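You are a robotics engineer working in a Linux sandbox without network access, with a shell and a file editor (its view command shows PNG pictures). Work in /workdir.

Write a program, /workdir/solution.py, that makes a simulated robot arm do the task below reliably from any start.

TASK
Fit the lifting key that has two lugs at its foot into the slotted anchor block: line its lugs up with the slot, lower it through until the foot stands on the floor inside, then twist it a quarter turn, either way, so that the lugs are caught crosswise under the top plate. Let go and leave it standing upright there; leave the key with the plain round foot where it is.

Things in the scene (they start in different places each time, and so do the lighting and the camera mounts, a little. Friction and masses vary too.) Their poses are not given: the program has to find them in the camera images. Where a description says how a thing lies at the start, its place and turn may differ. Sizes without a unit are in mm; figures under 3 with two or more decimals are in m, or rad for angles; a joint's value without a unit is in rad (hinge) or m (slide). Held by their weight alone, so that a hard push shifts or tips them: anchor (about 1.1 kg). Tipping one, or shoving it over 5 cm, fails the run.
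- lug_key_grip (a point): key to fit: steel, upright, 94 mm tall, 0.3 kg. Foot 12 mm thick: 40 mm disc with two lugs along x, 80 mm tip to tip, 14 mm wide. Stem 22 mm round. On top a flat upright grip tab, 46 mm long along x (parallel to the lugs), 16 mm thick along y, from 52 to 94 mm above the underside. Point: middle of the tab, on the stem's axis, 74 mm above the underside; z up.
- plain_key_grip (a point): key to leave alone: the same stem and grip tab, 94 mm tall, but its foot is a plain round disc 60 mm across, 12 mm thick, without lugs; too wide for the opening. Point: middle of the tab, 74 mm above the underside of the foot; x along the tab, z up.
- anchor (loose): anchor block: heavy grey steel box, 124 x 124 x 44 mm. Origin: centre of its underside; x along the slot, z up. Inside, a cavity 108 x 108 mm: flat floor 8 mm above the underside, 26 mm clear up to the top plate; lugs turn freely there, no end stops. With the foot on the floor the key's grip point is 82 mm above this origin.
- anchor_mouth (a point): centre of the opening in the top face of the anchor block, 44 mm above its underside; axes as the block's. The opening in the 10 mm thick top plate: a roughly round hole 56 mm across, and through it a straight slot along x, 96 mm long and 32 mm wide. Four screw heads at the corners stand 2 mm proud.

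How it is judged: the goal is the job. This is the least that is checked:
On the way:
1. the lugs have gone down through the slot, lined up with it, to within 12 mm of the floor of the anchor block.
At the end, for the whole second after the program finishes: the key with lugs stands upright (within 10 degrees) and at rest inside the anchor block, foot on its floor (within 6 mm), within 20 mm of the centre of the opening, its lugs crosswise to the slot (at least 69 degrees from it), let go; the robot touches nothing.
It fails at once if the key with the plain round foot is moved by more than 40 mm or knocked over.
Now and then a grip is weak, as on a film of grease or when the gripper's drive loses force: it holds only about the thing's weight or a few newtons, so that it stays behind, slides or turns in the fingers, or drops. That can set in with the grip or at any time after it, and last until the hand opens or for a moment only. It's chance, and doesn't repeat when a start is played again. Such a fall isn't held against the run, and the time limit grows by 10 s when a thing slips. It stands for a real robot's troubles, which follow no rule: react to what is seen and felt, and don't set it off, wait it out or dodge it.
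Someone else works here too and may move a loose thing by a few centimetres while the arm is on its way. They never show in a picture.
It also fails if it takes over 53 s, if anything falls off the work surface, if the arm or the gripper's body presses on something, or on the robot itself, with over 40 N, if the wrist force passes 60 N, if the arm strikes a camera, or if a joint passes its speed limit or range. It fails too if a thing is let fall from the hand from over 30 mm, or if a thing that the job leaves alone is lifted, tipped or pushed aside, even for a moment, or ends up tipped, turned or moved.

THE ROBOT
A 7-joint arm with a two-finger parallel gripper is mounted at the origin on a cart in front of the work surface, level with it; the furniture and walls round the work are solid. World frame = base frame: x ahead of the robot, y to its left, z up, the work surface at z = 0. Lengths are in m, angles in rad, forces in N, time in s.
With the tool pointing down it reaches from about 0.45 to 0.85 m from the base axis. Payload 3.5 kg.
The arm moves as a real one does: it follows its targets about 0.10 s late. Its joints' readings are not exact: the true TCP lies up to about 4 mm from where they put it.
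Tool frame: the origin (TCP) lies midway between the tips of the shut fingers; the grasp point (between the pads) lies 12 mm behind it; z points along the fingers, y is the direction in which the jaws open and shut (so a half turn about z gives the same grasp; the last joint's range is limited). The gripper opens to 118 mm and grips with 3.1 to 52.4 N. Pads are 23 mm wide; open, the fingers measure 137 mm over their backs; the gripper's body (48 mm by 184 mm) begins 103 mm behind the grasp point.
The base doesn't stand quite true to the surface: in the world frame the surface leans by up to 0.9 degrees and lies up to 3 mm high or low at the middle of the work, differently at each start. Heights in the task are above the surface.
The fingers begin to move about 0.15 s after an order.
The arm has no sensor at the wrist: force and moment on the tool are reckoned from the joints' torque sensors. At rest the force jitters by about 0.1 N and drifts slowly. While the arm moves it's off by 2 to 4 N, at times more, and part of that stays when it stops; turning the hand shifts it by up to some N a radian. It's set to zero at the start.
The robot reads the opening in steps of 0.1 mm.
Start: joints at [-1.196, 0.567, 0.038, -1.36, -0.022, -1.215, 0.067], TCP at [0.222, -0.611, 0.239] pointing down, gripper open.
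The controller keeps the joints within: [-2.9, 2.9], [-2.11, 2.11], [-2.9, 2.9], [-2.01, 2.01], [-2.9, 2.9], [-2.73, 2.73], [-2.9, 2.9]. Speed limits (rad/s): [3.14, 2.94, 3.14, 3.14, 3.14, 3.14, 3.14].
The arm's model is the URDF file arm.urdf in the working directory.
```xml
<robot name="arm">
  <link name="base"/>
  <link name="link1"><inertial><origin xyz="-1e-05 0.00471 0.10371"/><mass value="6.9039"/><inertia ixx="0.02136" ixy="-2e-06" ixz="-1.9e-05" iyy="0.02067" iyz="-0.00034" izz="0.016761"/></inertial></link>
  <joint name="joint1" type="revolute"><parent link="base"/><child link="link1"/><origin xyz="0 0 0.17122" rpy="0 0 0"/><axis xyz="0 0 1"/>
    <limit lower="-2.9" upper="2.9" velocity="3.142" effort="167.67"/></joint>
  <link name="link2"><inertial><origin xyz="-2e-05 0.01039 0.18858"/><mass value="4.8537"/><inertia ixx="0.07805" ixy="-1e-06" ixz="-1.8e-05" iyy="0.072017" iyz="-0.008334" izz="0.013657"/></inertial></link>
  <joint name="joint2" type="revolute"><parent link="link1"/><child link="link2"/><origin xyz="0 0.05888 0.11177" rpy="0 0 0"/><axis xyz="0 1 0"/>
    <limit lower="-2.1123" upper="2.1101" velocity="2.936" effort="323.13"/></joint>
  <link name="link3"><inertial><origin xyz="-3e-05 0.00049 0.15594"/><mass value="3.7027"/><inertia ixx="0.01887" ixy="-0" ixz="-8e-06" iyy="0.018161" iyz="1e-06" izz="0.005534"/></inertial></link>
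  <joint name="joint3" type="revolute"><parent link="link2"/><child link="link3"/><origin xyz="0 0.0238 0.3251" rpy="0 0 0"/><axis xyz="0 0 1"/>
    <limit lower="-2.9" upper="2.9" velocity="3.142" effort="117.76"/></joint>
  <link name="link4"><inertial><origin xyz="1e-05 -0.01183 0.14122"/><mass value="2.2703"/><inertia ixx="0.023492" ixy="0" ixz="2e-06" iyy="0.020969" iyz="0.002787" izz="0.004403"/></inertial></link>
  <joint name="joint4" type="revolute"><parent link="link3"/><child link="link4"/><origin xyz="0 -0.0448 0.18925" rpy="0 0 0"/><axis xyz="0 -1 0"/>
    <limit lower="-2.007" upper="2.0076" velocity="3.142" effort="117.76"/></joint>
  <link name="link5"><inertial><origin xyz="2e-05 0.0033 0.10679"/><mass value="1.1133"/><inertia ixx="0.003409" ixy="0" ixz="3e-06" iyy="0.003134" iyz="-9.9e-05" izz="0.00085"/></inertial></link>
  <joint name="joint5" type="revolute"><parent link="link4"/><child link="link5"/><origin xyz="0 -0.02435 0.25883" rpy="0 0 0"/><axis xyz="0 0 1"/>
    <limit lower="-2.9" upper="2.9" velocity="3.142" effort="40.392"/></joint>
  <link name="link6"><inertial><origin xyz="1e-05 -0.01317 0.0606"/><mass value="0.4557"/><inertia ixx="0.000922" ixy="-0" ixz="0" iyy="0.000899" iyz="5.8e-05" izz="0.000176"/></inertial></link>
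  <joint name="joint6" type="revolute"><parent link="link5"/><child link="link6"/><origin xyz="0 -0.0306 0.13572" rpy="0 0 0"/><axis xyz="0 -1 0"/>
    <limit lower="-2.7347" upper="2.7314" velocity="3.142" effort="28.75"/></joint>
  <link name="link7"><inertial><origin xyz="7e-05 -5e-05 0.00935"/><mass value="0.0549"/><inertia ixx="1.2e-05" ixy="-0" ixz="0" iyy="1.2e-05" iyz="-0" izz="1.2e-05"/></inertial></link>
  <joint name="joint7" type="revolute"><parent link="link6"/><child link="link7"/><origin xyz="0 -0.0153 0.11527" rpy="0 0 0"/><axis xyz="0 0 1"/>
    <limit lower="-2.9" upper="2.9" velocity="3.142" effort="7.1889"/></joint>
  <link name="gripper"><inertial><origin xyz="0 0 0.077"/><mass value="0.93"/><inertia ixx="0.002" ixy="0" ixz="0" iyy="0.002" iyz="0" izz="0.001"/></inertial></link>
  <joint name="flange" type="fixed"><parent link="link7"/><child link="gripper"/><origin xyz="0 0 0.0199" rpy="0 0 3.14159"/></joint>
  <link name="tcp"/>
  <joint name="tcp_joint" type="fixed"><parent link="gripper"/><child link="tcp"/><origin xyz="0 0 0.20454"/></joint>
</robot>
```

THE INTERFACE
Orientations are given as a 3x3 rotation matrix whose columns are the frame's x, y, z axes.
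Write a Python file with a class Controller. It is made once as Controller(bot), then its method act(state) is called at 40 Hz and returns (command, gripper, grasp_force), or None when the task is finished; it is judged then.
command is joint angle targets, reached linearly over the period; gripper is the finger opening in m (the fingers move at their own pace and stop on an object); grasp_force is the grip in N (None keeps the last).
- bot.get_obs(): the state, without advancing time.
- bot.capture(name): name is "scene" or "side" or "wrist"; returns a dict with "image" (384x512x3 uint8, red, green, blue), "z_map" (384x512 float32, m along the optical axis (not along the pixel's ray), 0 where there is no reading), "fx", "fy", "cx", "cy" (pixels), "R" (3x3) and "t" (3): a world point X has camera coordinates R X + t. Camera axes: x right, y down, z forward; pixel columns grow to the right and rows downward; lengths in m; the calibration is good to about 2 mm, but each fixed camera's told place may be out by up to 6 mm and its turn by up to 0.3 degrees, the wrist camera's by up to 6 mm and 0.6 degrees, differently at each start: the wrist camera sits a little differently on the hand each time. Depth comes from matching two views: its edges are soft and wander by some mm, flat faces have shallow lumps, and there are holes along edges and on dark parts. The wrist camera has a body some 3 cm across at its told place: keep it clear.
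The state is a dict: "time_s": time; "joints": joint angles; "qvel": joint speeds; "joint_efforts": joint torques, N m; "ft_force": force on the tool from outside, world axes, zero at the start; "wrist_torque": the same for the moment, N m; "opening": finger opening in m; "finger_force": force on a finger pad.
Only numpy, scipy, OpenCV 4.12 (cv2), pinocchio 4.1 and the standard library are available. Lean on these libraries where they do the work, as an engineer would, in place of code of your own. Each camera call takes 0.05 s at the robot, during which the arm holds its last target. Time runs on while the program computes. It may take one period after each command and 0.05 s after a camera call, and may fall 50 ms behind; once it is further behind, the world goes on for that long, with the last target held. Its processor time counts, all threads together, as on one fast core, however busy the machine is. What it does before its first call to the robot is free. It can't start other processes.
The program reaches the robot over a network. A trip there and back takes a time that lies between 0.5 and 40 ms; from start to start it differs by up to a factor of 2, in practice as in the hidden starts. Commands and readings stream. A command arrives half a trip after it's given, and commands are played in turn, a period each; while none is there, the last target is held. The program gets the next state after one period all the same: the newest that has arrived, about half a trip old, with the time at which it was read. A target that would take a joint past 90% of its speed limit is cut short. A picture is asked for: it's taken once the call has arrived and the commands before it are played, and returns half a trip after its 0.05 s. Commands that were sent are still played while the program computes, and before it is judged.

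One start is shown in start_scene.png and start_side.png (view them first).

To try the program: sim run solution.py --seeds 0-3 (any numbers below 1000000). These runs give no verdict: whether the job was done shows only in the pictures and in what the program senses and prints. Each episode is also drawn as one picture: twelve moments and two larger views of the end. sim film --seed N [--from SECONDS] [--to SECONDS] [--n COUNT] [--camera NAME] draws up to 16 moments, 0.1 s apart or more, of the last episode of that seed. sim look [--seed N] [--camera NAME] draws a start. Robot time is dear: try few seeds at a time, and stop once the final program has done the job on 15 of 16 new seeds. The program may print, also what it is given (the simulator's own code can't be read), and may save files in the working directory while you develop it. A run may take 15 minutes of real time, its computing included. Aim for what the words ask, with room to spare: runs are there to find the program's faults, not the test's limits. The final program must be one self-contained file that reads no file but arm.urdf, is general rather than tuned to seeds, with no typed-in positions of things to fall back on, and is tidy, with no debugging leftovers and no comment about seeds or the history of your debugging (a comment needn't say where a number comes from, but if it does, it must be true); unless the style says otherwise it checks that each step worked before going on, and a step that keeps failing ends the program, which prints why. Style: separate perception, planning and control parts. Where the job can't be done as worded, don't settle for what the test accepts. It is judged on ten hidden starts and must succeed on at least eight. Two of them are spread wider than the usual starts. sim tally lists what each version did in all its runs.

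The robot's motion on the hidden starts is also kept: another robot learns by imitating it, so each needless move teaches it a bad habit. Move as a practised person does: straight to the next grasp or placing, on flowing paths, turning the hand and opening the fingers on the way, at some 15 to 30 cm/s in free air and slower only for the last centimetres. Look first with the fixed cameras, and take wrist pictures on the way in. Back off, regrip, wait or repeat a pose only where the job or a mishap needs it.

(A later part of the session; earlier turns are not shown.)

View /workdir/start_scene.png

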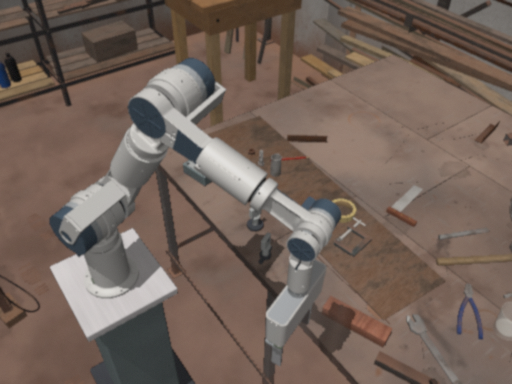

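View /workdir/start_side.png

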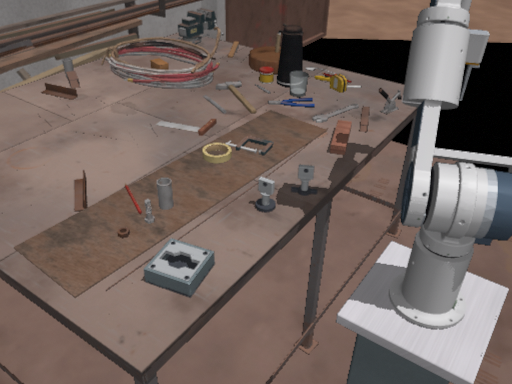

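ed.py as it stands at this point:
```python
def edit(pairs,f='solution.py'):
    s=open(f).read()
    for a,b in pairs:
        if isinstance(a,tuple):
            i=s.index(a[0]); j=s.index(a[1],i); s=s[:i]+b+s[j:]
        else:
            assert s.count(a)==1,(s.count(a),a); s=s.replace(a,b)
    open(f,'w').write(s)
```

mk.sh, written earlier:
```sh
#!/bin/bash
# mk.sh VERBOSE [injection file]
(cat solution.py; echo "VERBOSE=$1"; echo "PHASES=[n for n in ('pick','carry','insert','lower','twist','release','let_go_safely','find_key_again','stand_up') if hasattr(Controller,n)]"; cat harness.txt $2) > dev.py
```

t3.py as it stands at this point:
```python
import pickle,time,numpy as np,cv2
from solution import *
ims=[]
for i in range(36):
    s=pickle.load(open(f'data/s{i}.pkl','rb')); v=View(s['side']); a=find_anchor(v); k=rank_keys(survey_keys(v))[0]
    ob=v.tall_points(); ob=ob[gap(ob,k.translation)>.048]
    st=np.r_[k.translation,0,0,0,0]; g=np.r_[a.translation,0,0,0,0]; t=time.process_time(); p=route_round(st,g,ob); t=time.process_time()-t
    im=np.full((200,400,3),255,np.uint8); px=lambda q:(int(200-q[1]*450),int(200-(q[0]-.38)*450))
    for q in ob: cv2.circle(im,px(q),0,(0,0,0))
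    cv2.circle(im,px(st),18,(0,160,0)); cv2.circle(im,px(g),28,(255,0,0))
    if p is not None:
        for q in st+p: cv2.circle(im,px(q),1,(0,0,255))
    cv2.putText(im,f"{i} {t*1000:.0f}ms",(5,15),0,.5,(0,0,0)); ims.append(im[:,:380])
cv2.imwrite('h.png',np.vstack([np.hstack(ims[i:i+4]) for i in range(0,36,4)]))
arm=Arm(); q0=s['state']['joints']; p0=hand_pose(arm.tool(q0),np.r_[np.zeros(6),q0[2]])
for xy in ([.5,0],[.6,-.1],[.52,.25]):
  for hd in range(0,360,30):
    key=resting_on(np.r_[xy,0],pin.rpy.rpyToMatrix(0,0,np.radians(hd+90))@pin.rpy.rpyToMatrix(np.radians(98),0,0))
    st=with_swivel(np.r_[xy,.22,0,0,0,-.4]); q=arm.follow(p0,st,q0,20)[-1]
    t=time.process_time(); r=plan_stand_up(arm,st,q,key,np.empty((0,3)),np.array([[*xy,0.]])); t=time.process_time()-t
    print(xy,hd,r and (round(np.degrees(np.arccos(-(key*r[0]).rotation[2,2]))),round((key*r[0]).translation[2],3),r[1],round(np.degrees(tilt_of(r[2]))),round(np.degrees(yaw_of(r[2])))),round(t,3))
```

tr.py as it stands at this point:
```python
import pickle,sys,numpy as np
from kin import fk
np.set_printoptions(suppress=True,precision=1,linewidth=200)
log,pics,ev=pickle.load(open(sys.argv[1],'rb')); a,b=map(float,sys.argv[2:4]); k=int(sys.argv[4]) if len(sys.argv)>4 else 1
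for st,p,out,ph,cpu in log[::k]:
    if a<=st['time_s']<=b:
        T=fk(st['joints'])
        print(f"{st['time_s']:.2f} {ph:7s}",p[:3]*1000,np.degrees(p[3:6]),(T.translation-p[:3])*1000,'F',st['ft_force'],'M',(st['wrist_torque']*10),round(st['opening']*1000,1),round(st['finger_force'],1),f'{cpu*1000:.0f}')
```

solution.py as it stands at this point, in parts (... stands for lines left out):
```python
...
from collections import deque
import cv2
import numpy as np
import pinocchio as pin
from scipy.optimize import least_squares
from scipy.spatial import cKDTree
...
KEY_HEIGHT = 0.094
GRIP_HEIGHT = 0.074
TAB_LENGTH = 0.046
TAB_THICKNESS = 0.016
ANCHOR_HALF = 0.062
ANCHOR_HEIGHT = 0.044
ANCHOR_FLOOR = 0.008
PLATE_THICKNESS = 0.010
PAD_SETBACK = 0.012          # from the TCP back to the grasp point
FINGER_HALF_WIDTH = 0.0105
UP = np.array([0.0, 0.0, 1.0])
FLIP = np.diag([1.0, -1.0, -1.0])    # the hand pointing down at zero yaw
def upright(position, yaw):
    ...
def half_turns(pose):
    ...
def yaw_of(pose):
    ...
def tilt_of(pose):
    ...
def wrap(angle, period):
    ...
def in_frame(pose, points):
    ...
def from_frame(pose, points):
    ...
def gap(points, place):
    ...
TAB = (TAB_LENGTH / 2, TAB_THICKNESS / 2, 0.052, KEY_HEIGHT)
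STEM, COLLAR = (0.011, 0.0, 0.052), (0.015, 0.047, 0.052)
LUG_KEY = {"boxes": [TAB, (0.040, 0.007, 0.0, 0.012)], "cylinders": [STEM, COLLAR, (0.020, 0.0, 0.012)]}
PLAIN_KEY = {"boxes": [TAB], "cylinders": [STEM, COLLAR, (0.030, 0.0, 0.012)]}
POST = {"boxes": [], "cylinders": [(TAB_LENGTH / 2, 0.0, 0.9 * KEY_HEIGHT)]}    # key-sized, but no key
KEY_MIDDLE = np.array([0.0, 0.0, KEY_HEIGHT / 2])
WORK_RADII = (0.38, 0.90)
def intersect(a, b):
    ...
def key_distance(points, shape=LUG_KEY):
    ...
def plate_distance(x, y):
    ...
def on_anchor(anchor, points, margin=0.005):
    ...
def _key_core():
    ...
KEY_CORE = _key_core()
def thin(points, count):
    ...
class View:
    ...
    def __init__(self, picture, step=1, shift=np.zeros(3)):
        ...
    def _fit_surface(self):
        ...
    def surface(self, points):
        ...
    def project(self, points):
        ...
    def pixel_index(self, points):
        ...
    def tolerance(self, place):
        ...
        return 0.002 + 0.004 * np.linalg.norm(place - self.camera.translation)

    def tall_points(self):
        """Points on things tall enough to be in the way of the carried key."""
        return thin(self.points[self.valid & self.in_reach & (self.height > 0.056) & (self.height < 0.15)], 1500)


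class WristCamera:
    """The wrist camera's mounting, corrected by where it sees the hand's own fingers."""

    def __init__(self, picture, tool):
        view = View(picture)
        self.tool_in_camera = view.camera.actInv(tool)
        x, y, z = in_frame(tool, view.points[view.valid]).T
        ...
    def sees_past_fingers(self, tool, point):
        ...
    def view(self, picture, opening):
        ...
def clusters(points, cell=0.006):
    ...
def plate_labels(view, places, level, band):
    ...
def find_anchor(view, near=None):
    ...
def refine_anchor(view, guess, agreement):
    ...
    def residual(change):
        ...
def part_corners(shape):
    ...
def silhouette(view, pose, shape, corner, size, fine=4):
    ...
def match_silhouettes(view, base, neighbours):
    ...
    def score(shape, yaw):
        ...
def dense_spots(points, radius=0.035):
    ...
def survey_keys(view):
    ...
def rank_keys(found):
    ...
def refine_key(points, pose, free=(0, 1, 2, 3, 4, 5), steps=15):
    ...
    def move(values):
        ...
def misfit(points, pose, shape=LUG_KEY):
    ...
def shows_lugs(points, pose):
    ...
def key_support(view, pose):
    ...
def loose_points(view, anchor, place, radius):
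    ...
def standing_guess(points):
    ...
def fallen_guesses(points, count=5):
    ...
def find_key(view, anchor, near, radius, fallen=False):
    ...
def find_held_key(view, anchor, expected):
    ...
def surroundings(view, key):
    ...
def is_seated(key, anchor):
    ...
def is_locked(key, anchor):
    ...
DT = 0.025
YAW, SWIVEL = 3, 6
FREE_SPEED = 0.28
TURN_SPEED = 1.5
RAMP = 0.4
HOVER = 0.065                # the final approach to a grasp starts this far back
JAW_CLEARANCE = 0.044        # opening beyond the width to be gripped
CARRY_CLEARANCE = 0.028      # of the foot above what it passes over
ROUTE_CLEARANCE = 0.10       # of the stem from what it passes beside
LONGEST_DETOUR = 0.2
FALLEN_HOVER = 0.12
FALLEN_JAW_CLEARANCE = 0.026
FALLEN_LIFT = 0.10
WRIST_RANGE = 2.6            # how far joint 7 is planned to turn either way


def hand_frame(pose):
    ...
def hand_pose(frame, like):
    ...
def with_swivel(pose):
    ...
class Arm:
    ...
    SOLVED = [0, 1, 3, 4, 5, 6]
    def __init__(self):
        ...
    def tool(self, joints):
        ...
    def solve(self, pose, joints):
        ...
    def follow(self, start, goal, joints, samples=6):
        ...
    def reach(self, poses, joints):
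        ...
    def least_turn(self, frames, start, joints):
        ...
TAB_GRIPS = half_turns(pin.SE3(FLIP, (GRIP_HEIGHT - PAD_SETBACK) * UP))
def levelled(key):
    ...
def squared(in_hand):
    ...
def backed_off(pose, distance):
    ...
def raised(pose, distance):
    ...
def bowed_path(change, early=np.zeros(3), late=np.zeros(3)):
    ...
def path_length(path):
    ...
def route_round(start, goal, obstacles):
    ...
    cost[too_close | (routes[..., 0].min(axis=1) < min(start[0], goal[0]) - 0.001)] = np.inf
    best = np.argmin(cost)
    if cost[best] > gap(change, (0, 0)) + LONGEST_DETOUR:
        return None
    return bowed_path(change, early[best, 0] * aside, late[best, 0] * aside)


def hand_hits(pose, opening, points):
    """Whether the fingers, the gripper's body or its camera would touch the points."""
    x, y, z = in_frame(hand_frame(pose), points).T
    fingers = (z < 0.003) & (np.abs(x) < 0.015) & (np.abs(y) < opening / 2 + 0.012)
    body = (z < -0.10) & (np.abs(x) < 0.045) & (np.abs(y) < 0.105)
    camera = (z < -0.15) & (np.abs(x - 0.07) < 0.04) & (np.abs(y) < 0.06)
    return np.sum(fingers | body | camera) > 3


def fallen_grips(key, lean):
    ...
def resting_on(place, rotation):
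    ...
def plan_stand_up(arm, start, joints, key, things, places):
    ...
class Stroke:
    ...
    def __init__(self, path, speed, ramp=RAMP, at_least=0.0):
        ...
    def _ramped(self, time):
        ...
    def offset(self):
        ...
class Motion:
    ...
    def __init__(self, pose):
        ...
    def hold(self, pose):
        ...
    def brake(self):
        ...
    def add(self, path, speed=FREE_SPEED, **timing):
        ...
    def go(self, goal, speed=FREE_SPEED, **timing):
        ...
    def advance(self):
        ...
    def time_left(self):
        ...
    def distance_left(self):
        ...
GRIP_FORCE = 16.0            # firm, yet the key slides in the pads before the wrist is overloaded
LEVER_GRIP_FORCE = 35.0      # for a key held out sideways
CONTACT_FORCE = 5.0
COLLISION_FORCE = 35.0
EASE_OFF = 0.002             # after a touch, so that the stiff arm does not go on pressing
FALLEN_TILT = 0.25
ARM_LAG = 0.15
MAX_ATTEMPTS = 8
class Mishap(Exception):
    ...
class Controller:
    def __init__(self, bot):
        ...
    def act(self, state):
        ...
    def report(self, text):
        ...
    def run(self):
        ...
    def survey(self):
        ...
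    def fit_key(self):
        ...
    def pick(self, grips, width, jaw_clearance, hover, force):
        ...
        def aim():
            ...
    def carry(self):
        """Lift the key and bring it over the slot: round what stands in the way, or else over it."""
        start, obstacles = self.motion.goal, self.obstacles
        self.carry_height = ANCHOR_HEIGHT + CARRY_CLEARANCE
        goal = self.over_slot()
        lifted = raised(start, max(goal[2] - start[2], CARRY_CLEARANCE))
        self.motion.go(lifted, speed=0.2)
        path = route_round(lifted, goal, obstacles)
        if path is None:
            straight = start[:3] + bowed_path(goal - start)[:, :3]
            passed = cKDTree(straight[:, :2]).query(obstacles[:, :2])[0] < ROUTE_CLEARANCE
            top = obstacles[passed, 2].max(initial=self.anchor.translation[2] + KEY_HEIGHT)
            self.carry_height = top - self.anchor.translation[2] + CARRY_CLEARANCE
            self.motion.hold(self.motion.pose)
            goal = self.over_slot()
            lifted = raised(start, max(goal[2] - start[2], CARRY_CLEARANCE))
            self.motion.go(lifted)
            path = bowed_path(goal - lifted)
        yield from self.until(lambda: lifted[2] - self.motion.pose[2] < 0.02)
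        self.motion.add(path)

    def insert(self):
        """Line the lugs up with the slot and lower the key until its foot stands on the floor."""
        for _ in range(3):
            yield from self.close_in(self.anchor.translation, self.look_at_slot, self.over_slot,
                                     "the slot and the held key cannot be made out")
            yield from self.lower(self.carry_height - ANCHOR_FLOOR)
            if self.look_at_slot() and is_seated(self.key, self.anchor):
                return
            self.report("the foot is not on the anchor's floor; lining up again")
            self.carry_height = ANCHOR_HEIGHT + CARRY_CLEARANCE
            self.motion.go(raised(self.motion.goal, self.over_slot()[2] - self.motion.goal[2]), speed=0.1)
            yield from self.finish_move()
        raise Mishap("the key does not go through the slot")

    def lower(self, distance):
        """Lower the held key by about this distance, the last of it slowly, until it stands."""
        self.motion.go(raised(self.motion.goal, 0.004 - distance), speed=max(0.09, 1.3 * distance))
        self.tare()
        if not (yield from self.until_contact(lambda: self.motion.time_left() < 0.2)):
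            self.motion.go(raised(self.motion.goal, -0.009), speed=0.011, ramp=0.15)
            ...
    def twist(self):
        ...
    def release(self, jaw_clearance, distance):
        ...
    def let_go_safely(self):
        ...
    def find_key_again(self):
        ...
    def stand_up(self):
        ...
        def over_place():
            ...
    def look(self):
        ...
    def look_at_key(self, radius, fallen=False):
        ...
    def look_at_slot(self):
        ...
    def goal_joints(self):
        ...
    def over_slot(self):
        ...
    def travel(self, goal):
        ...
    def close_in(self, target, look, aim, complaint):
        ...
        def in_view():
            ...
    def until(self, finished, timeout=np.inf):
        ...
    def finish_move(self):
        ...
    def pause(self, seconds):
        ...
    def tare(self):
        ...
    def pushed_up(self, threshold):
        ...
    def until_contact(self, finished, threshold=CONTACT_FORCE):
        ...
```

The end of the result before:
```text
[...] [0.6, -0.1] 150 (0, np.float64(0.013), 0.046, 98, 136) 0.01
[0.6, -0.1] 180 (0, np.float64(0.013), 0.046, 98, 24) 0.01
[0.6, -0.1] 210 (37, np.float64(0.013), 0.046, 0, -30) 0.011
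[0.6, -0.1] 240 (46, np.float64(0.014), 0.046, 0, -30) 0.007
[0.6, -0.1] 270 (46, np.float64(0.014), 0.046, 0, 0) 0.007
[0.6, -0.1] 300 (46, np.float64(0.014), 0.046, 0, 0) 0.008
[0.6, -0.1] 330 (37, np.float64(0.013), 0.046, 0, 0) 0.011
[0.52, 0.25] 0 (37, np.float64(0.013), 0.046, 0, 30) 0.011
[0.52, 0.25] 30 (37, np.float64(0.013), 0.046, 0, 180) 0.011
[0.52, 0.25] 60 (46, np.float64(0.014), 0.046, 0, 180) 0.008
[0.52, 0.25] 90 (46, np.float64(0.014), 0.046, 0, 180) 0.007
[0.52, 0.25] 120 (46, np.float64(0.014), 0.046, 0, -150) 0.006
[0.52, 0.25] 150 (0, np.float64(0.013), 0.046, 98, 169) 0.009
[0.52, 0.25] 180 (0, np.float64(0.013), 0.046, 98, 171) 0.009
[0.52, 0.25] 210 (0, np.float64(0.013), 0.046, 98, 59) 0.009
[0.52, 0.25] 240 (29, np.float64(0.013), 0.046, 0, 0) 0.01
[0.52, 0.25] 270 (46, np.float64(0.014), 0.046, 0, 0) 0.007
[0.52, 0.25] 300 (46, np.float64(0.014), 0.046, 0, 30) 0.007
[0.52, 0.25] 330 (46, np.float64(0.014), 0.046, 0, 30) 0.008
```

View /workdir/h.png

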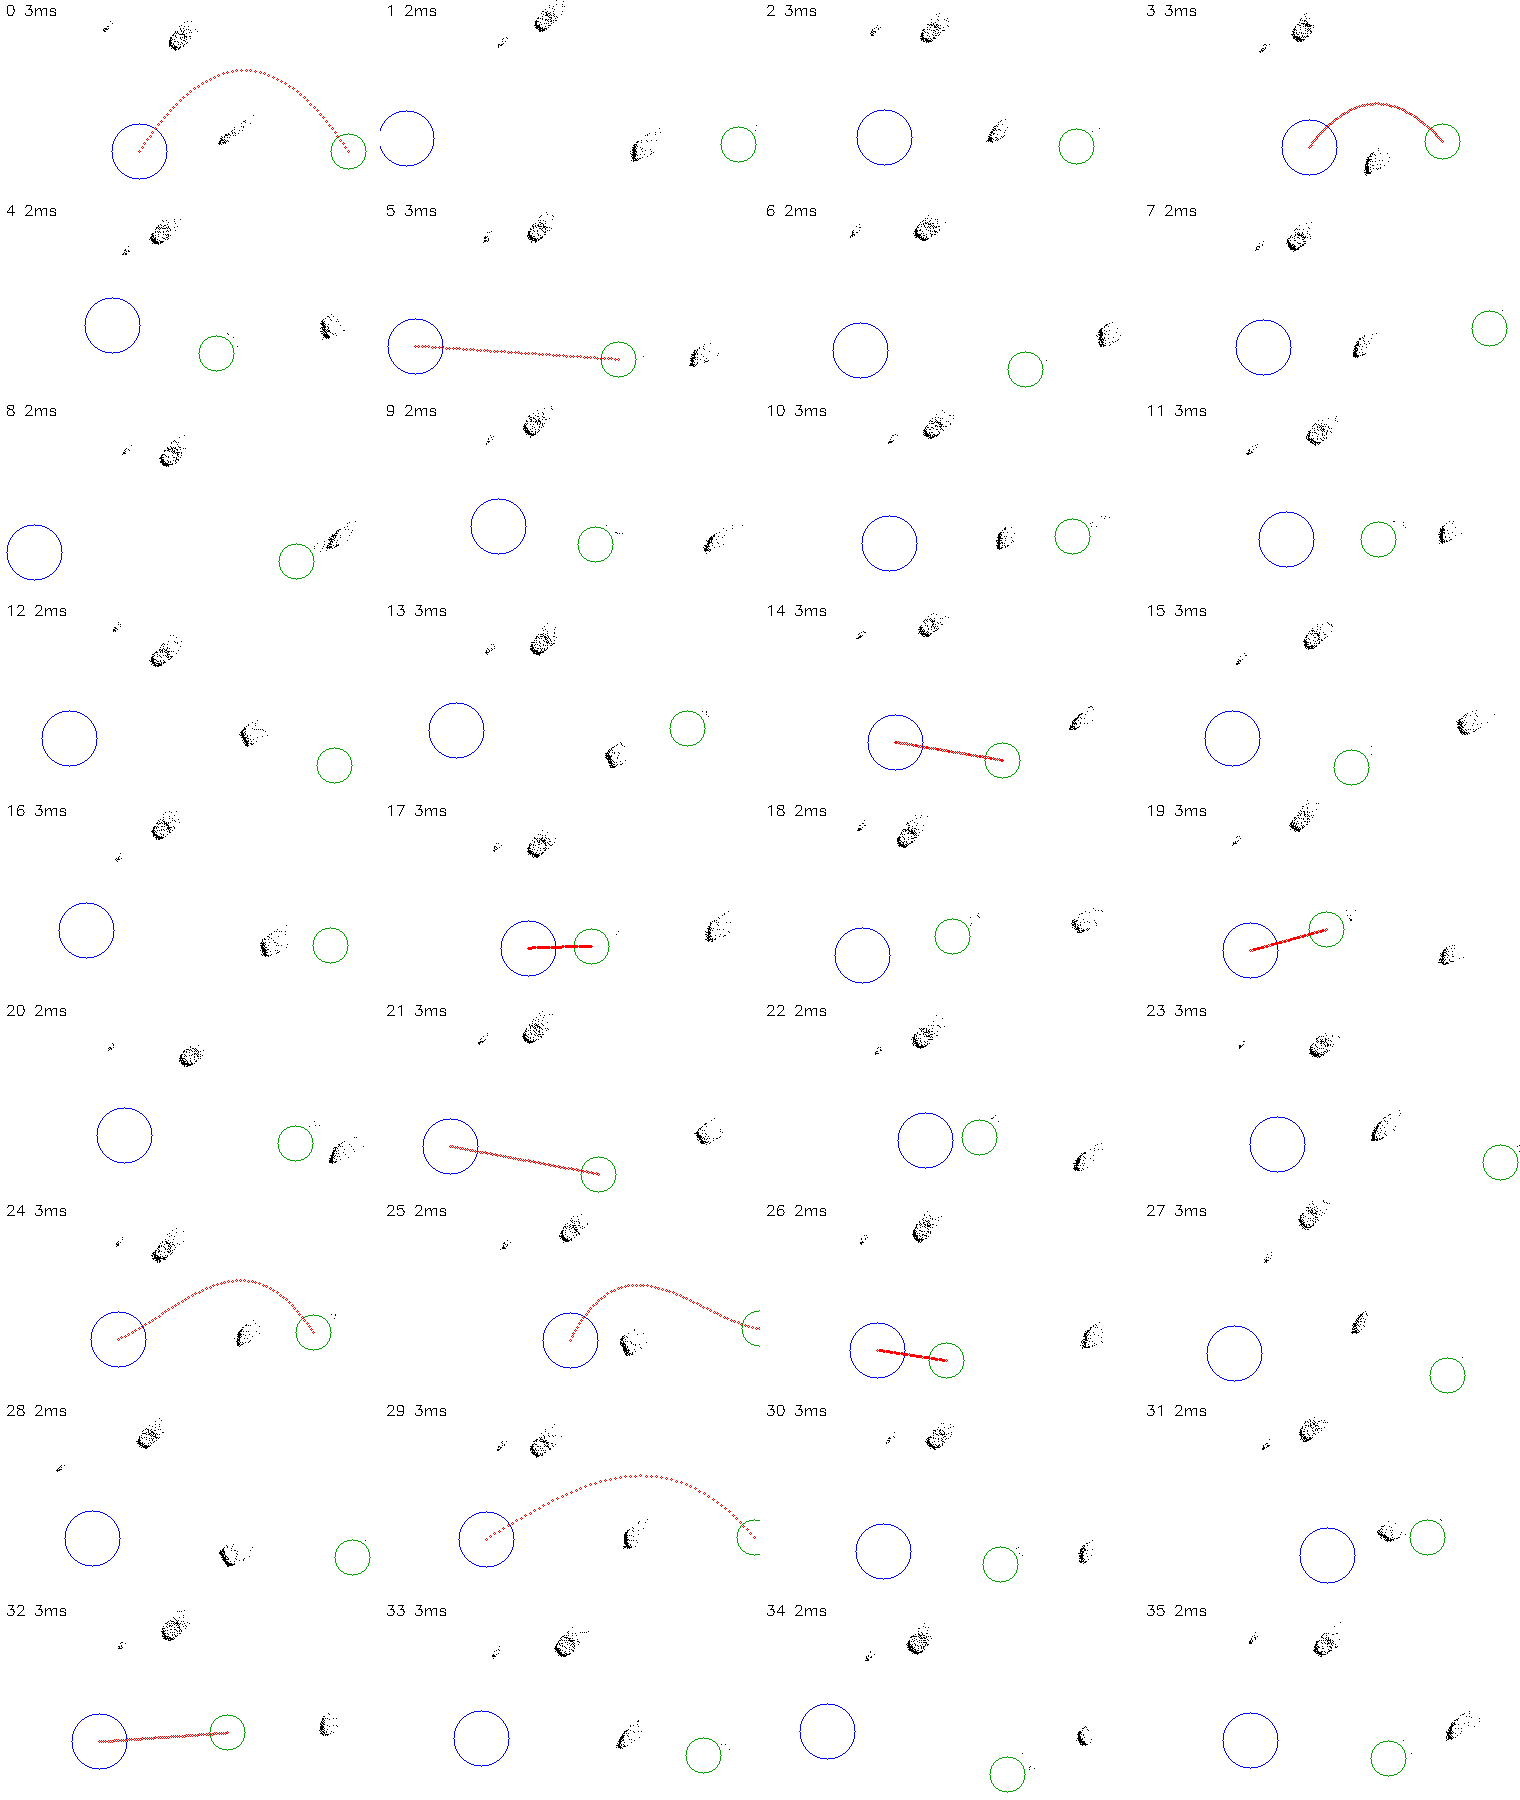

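```bash
cd /workdir; python3 - <<'E'
from ed import edit
edit([
(('''        return thin(self.points[self.valid & self.in_reach & (self.height > 0.056)''','class WristCamera'),
'''        points = thin(self.points[self.valid & self.in_reach & (self.height > 0.056) & (self.height < 0.15)], 1500)
        solid = np.isfinite(cKDTree(points).query(points, k=7, distance_upper_bound=0.008)[0][:, -1])
        return points[solid]


'''),
("ROUTE_CLEARANCE = 0.10 ","ROUTE_CLEARANCE = 0.09 "),
("LONGEST_DETOUR = 0.2\n","LONGEST_DETOUR = 0.12        # beyond this it is shorter to go over\n"),
("def hand_hits(",'''def arch_over(places, obstacles, level):
    """How far to rise at each place of a route to pass over obstacles as over a thing of this level."""
    reach = cKDTree(obstacles[:, :2]).query(places[:, :2])[0]
    passed = cKDTree(places[:, :2]).query(obstacles[:, :2])[0] <= max(ROUTE_CLEARANCE, reach.min()) + 1e-6
    blocked = places[reach <= max(ROUTE_CLEARANCE - 0.02, reach.min())]
    away = cKDTree(blocked[:, :2]).query(places[:, :2])[0]
    rise = max(obstacles[passed, 2].max() - level, KEY_HEIGHT - ANCHOR_HEIGHT)
    return rise * np.cos(np.pi / 2 * np.minimum(away / 0.14, 1.0)) ** 2


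def hand_hits('''),
(('''        start, obstacles = self.motion.goal, self.obstacles''','''        yield from self.until(lambda: lifted[2]'''),
'''        self.carry_height = ANCHOR_HEIGHT + CARRY_CLEARANCE
        start, goal = self.motion.goal, self.over_slot()
        lifted = raised(start, max(goal[2] - start[2], CARRY_CLEARANCE))
        path = route_round(lifted, goal, self.obstacles)
        if path is None:
            path = bowed_path(goal - lifted)
            rise = arch_over(lifted + path, self.obstacles, self.anchor.translation[2] + ANCHOR_HEIGHT)
            lifted = raised(lifted, rise[0])
            path[:, 2] += rise - rise[0]
            self.carry_height += rise[-1]
        self.motion.go(lifted, speed=0.2)
'''),
])
E
export OMP_NUM_THREADS=1 OPENBLAS_NUM_THREADS=1
python3 - <<'E'
s=open('t3.py').read(); s=s[:s.index('arm=Arm()')]
s=s.replace("    cv2.putText","    else:\n        p=bowed_path(g-st); r=arch_over(st+p,ob,a.translation[2]+.044)\n        for q,z in zip(st+p,r): cv2.circle(im,px(q),int(z*100),(255,0,255))\n    cv2.putText")
exec(s)
print(View.tall_points(type('V',(),dict(points=np.zeros((5,3)),valid=np.zeros(5,bool),in_reach=np.zeros(5,bool),height=np.zeros(5)))).shape)
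E
```

View /workdir/h.png

```text
(0, 3)
```

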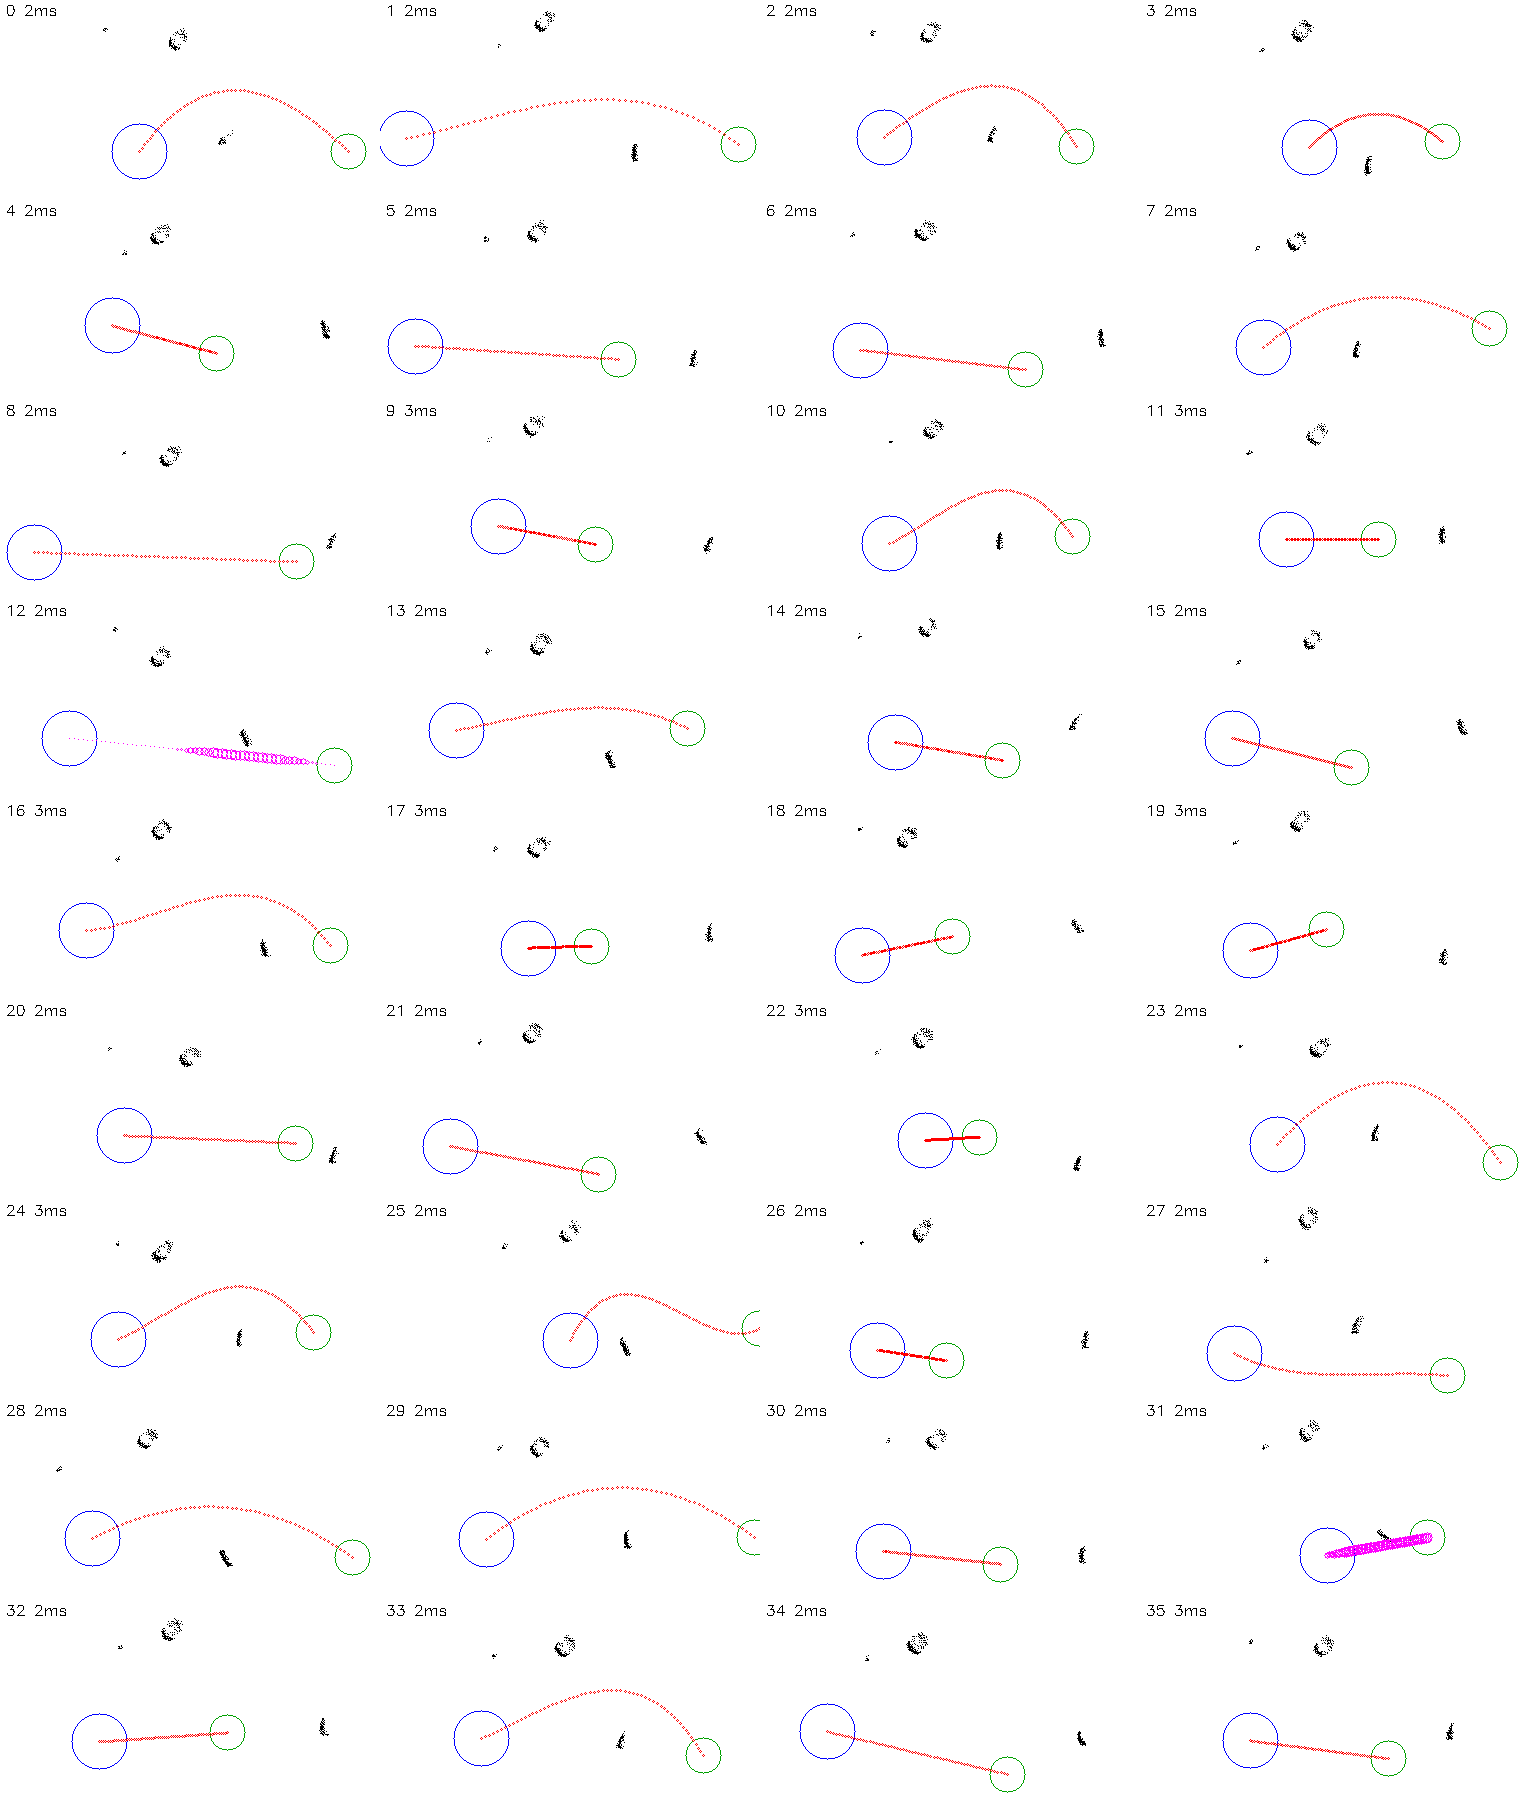

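```bash
cd /workdir; python3 - <<'E'
from ed import edit
edit([("        p=s.bot.capture(n); s.c.pics.append((n,s.c.state,p,len(s.c.log))); return p",
"        p=s.bot.capture(n); s.c.pics.append((n,s.c.state,p,len(s.c.log))); pickle.dump(s.c.pics[-1],s.c.fh); s.c.fh.flush(); return p"),
("s.t0=0\n","s.t0=0\n        s.name=f'data/run_{time.time_ns()%10**9}.pk'; s.fh=open(s.name,'wb'); print(s.name)\n"),
('''s.ev.append(f"{s.state['time_s']:.2f} "+' '.join(str(x) for x in a))''','''VERBOSE and print(f"{s.state['time_s']:.2f} "+' '.join(str(x) for x in a))'''),
('''            name=f"data/run_{int(time.time()*1000)%10**8}.pkl"\n''',''),
("print(name,'final'","print('final'"),
("            if VERBOSE: print('\\n'.join(s.ev))\n            pickle.dump((s.log,s.pics,s.ev),open(name,'wb')); return None","            s.fh.flush(); return None"),
("time.process_time()-t)); return out","time.process_time()-t)); pickle.dump(s.log[-1],s.fh); s.fh.flush(); return out"),
],'harness.txt')
open('ld.py','w').write('''import pickle
def load(fn):
    f=open(fn,'rb'); log=[]; pics=[]
    while True:
        try: x=pickle.load(f)
        except EOFError: return log,pics,None
        (pics if isinstance(x[0],str) else log).append(x)
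''')
for f in ('tr.py','pv.py'):
    s=open(f).read().replace("pickle.load(open(sys.argv[1],'rb'))","__import__('ld').load(sys.argv[1])"); open(f,'w').write(s)
E
rm data/run_*.pkl
cat > inj_drop.txt <<'E'
import random
def _inject(s,out):
    if not hasattr(s,'when'): s.when=random.SystemRandom().uniform(.03,.25); s.fired=None
    t=s.state['time_s']
    if s.fired is None and s.phase=='insert' and t-s.t0>.3 and s.motion.distance_left()<s.when: s.fired=t; s.note('INJECT drop',round(s.when,2))
    if s.fired is not None and t-s.fired<.17: return out[0],.022,out[2]
    return out
Controller.inject=_inject
E
./mk.sh 1 inj_drop.txt; sim run dev.py --seeds 8,12,13,16 | grep -v -E '^    [0-9.]+ (carry|insert|lower|twist|release)$' | cut -c1-170
```

```text
seed 8: ran (23.37 s, 0.12 s of it while the program computed)
  peaks (forces smoothed over 0.04 s; joint_speed as a share of its limit): {'wrist_N': 12.83, 'joint_speed': 0.9}; upsets: ['lug_key was moved 16 mm at 2.0 s']
  printed:
    data/run_21262414.pk
    0.00    survey True K [ 464.4 -215.3    4. ] yaw 165 tilt 0.0 A [485.8 368.6   1.2] yaw 17 tilt 0.0 H None
    0.00 pick
    1.73    look_at_key True K [ 470.8 -219.7   -0.4] yaw 161 tilt 0.9 A [485.8 368.6  -3.3] yaw 17 tilt 0.0 H None
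    2.21    look_at_key True K [ 479.2 -206.5   -0.3] yaw 162 tilt 1.0 A [485.8 368.6  -3.3] yaw 17 tilt 0.0 H None
    2.41    look_at_key True K [ 479.4 -206.1   -0. ] yaw 161 tilt 0.6 A [485.8 368.6  -3.3] yaw 17 tilt 0.0 H None
    5.89    look_at_slot True K [484.4 218.6  71.6] yaw -172 tilt 0.5 A [493.1 369.1  -2.2] yaw 16 tilt 0.0 H [-0.9  0.8 61.5]
    6.12 INJECT drop 0.07
    6.37    look_at_slot True K [494.2 335.7  45.5] yaw -166 tilt 1.2 A [491.8 370.3  -1.5] yaw 15 tilt 0.0 H [ 0.4  2.9 87.9]
    6.5 s: the key slipped out of the fingers
    6.54 let_go_safely
    6.84 find_key_again
    7.52    look_at_key True K [509.  365.7  28.9] yaw -125 tilt 56.0 A [491.1 370.2  -1.3] yaw 15 tilt 0.0 H None
    7.5 s: the key has fallen over
    7.52 stand_up
    7.52 pick
    8.30    look_at_key True K [507.8 367.1  29.7] yaw -126 tilt 56.2 A [488.7 372.6  -1. ] yaw 16 tilt 0.0 H None
    13.38 find_key_again
    14.53    look_at_key True K [607.4 436.4  -1.9] yaw -91 tilt 0.7 A [488.1 381.1  -0.4] yaw 22 tilt 0.0 H None
    14.53 pick
    14.53    look_at_key True K [607.4 438.4  -1.9] yaw -90 tilt 0.8 A [488.6 381.   -0.4] yaw 22 tilt 0.0 H None
    15.78    look_at_key True K [609.5 436.7  -1.9] yaw -91 tilt 0.7 A [489.9 381.4  -1.6] yaw 23 tilt 0.0 H None
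    18.38    look_at_slot True K [508.6 391.2  72.7] yaw -148 tilt 0.2 A [488.6 379.1  -1.4] yaw 23 tilt 0.0 H [ 0.6  0.5 62.1]
    19.83    look_at_slot True K [488.7 379.2   7. ] yaw -157 tilt 0.3 A [488.1 379.2  -1.3] yaw 22 tilt 0.0 H [ 0.4  0.9 62. ]
    22.02    look_at_key True K [489.4 381.2   7.1] yaw -67 tilt 0.8 A [489.6 380.1  -0.9] yaw 22 tilt 0.0 H None
    22.0 s: done: the key stands locked in the anchor
    final [0.2 1.1 8. ] -90 0.8 anchor [ 0.49   0.38  -0.001] pics 16
seed 12: ran (14.92 s, 0.12 s of it while the program computed)
  peaks (forces smoothed over 0.04 s; joint_speed as a share of its limit): {'wrist_N': 15.34, 'joint_speed': 0.48}
  printed:
    data/run_57673300.pk
    0.00    survey True K [ 457.8 -299.4    2.6] yaw 150 tilt 0.0 A [517.3 289.9  -2.5] yaw 162 tilt 0.0 H None
    0.00 pick
    1.48    look_at_key True K [ 459.8 -311.9    6.1] yaw 149 tilt 0.3 A [517.3 289.9   1. ] yaw 162 tilt 0.0 H None
    1.95    look_at_key True K [ 457.7 -312.6    5.6] yaw 148 tilt 1.5 A [517.3 289.9   1. ] yaw 162 tilt 0.0 H None
    5.43 INJECT drop 0.16
    5.61    look_at_slot True K [503.5 152.4  69.4] yaw 159 tilt 0.3 A [521.8 279.2   2.1] yaw 161 tilt 0.0 H [ 0.7 -0.1 68.1]
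    5.9 s: the key slipped out of the fingers
    5.91 let_go_safely
    6.21 find_key_again
    6.88    look_at_key True K [501.5 163.3   2.1] yaw 155 tilt 0.5 A [520.7 281.5   1.5] yaw 161 tilt 0.0 H None
    6.88 pick
    6.88    look_at_key True K [501.6 162.9   2.1] yaw 155 tilt 0.7 A [520.8 281.4   1.6] yaw 161 tilt 0.0 H None
    7.59    look_at_key True K [502.2 163.4   2.4] yaw 156 tilt 0.5 A [521.4 280.5   1.8] yaw 161 tilt 0.0 H None
    9.30    look_at_slot True K [499.2 162.5  45.5] yaw 156 tilt 0.2 A [521.9 279.9   2. ] yaw 161 tilt 0.0 H [ 1.8 -0.1 61.7]
    9.93    look_at_slot True K [518.8 251.7  76. ] yaw 160 tilt 0.6 A [520.8 281.2   1.2] yaw 161 tilt 0.0 H [ 1.7 -0.3 61.7]
    11.38    look_at_slot True K [521.3 280.6   9.6] yaw 161 tilt 0.5 A [521.  281.    1.3] yaw 161 tilt 0.0 H [ 1.8 -0.1 61.7]
    13.56    look_at_key True K [518.4 281.    9.6] yaw -109 tilt 0.5 A [520.9 280.6   1.6] yaw 161 tilt 0.0 H None
    13.6 s: done: the key stands locked in the anchor
    final [2.4 0.4 8.1] 90 0.5 anchor [0.521 0.281 0.002] pics 12
seed 13: ran (23.36 s, 0.15 s of it while the program computed)
  peaks (forces smoothed over 0.04 s; joint_speed as a share of its limit): {'wrist_N': 13.13, 'joint_speed': 0.9}; upsets: ['lug_key was moved 32 mm at 1.6 s']
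  printed:
    data/run_964209713.pk
    0.00    survey True K [ 538.5 -239.6   -0.2] yaw 135 tilt 0.0 A [534.7 274.5   0.7] yaw 168 tilt 0.0 H None
    0.00 pick
    1.93    look_at_key True K [ 532.2 -280.1   -0.8] yaw 145 tilt 0.7 A [534.7 274.5   0.2] yaw 168 tilt 0.0 H None
    2.41    look_at_key True K [ 530.8 -280.6   -0.2] yaw 146 tilt 1.6 A [534.7 274.5   0.2] yaw 168 tilt 0.0 H None
    5.81 INJECT drop 0.13
    6.2 s: the key slipped out of the fingers
    6.23 let_go_safely
    6.53 find_key_again
    7.26    look_at_key True K [538.  160.6  22.1] yaw 155 tilt 93.2 A [544.4 270.    1.4] yaw 167 tilt 0.0 H None
    7.3 s: the key has fallen over
    7.26 stand_up
    7.26 pick
    8.42    look_at_key True K [540.  160.9  21.8] yaw 156 tilt 94.2 A [546.9 268.    1.7] yaw 166 tilt 0.0 H None
    13.49 find_key_again
    14.64    look_at_key True K [516.5 116.8   0.2] yaw 30 tilt 1.2 A [548.5 258.2  -2. ] yaw 168 tilt 0.0 H None
    14.64 pick
    15.57    look_at_key True K [517.6 117.9   1.1] yaw 30 tilt 0.4 A [547.6 268.2   0. ] yaw 166 tilt 0.0 H None
    15.95    look_at_key True K [516.9 117.2   1.6] yaw 31 tilt 0.9 A [546.9 269.4   0.9] yaw 167 tilt 0.0 H None
    17.98    look_at_slot True K [520.3 142.8  75. ] yaw 22 tilt 0.2 A [546.4 269.5   1.3] yaw 167 tilt 0.0 H [-0.8  0.6 61.7]
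    18.43    look_at_slot True K [540.7 246.1  75.1] yaw -7 tilt 0.3 A [545.  270.    1.1] yaw 167 tilt 0.0 H [-1.3  0.4 61.5]
    19.83    look_at_slot True K [545.6 271.2  10. ] yaw -13 tilt 0.2 A [544.5 270.4   1.3] yaw 167 tilt 0.0 H [-0.8  0.  61.5]
    22.01    look_at_key True K [546.9 270.9   9.9] yaw 76 tilt 1.0 A [546.1 272.    1.6] yaw 167 tilt 0.0 H None
    22.0 s: done: the key stands locked in the anchor
    final [-1.1  0.9  8.3] -91 1.0 anchor [0.546 0.272 0.002] pics 14
seed 16: ran (18.05 s, 0.12 s of it while the program computed)
  peaks (forces smoothed over 0.04 s; joint_speed as a share of its limit): {'wrist_N': 4.33, 'joint_speed': 0.47}; upsets: ['lug_key was moved 20 mm at 1.4 s']
  printed:
    data/run_59314811.pk
    0.00    survey True K [ 500.2 -289.6    8.6] yaw 45 tilt 0.0 A [533.7 251.3   2.4] yaw 172 tilt 0.0 H None
    0.00 pick
    2.00    look_at_key True K [ 520.  -296.1    6.2] yaw 43 tilt 0.9 A [533.7 251.3   0. ] yaw 172 tilt 0.0 H None
    2.30    look_at_key True K [ 520.9 -295.2    6.2] yaw 44 tilt 0.6 A [533.7 251.3   0. ] yaw 172 tilt 0.0 H None
    5.53 INJECT drop 0.22
    6.0 s: the key slipped out of the fingers
    5.95 let_go_safely
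    6.25 find_key_again
    6.97    look_at_key True K [591.6 133.1  22.9] yaw 128 tilt 91.4 A [535.3 246.5   2.5] yaw 171 tilt 0.0 H None
    7.0 s: the key has fallen over
    6.97 stand_up
    6.97 pick
    7.21    look_at_key True K [590.7 132.3  22.9] yaw 129 tilt 91.7 A [535.1 246.6   2.5] yaw 170 tilt 0.0 H None
    7.91    look_at_key True K [591.1 132.4  23.4] yaw 128 tilt 91.7 A [536.9 247.4   2.2] yaw 171 tilt 0.0 H None
    13.02 find_key_again
    14.17    look_at_key True K [610.1  98.4  24. ] yaw 164 tilt 94.4 A [537.3 247.3   2.2] yaw 171 tilt 0.0 H None
    14.2 s: the key has fallen over
    14.17 stand_up
    14.2 s: the hand cannot get at the fallen key
    14.17 let_go_safely
    14.17 find_key_again
    14.89    look_at_key True K [610.7  98.4  23.8] yaw 164 tilt 94.2 A [537.2 247.3   2.3] yaw 170 tilt 0.0 H None
    14.9 s: the key has fallen over
    14.89 stand_up
    14.9 s: the hand cannot get at the fallen key
    14.89 let_go_safely
    14.89 find_key_again
    15.29    look_at_key True K [610.7  98.4  24.1] yaw 164 tilt 94.4 A [537.3 247.4   2.3] yaw 170 tilt 0.0 H None
    15.3 s: the key has fallen over
    15.29 stand_up
    15.3 s: the hand cannot get at the fallen key
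    15.29 let_go_safely
    15.29 find_key_again
    15.69    look_at_key True K [610.7  98.3  24. ] yaw 164 tilt 94.4 A [537.3 247.3   2.3] yaw 170 tilt 0.0 H None
    15.7 s: the key has fallen over
    15.69 stand_up
    15.7 s: the hand cannot get at the fallen key
    15.69 let_go_safely
    15.69 find_key_again
    16.10    look_at_key True K [610.4  98.2  23.9] yaw 164 tilt 94.3 A [537.2 247.3   2.3] yaw 171 tilt 0.0 H None
    16.1 s: the key has fallen over
    16.10 stand_up
    16.1 s: the hand cannot get at the fallen key
    16.10 let_go_safely
    16.10 find_key_again
    16.50    look_at_key True K [610.4  98.2  23.8] yaw 164 tilt 94.3 A [537.3 247.3   2.3] yaw 170 tilt 0.0 H None
    16.5 s: the key has fallen over
    16.50 stand_up
    16.5 s: the hand cannot get at the fallen key
    16.50 let_go_safely
    16.8 s: stopped after 8 attempts: the hand cannot get at the fallen key
    final [-96.8 134.9  21.5] -7 94.3 anchor [0.537 0.247 0.002] pics 14
seed 8 drawn, picture: /workdir/pics/film_53_8.png
seed 12 drawn, picture: /workdir/pics/film_53_12.png
seed 13 drawn, picture: /workdir/pics/film_53_13.png
seed 16 drawn, picture: /workdir/pics/film_53_16.png
4 run
```

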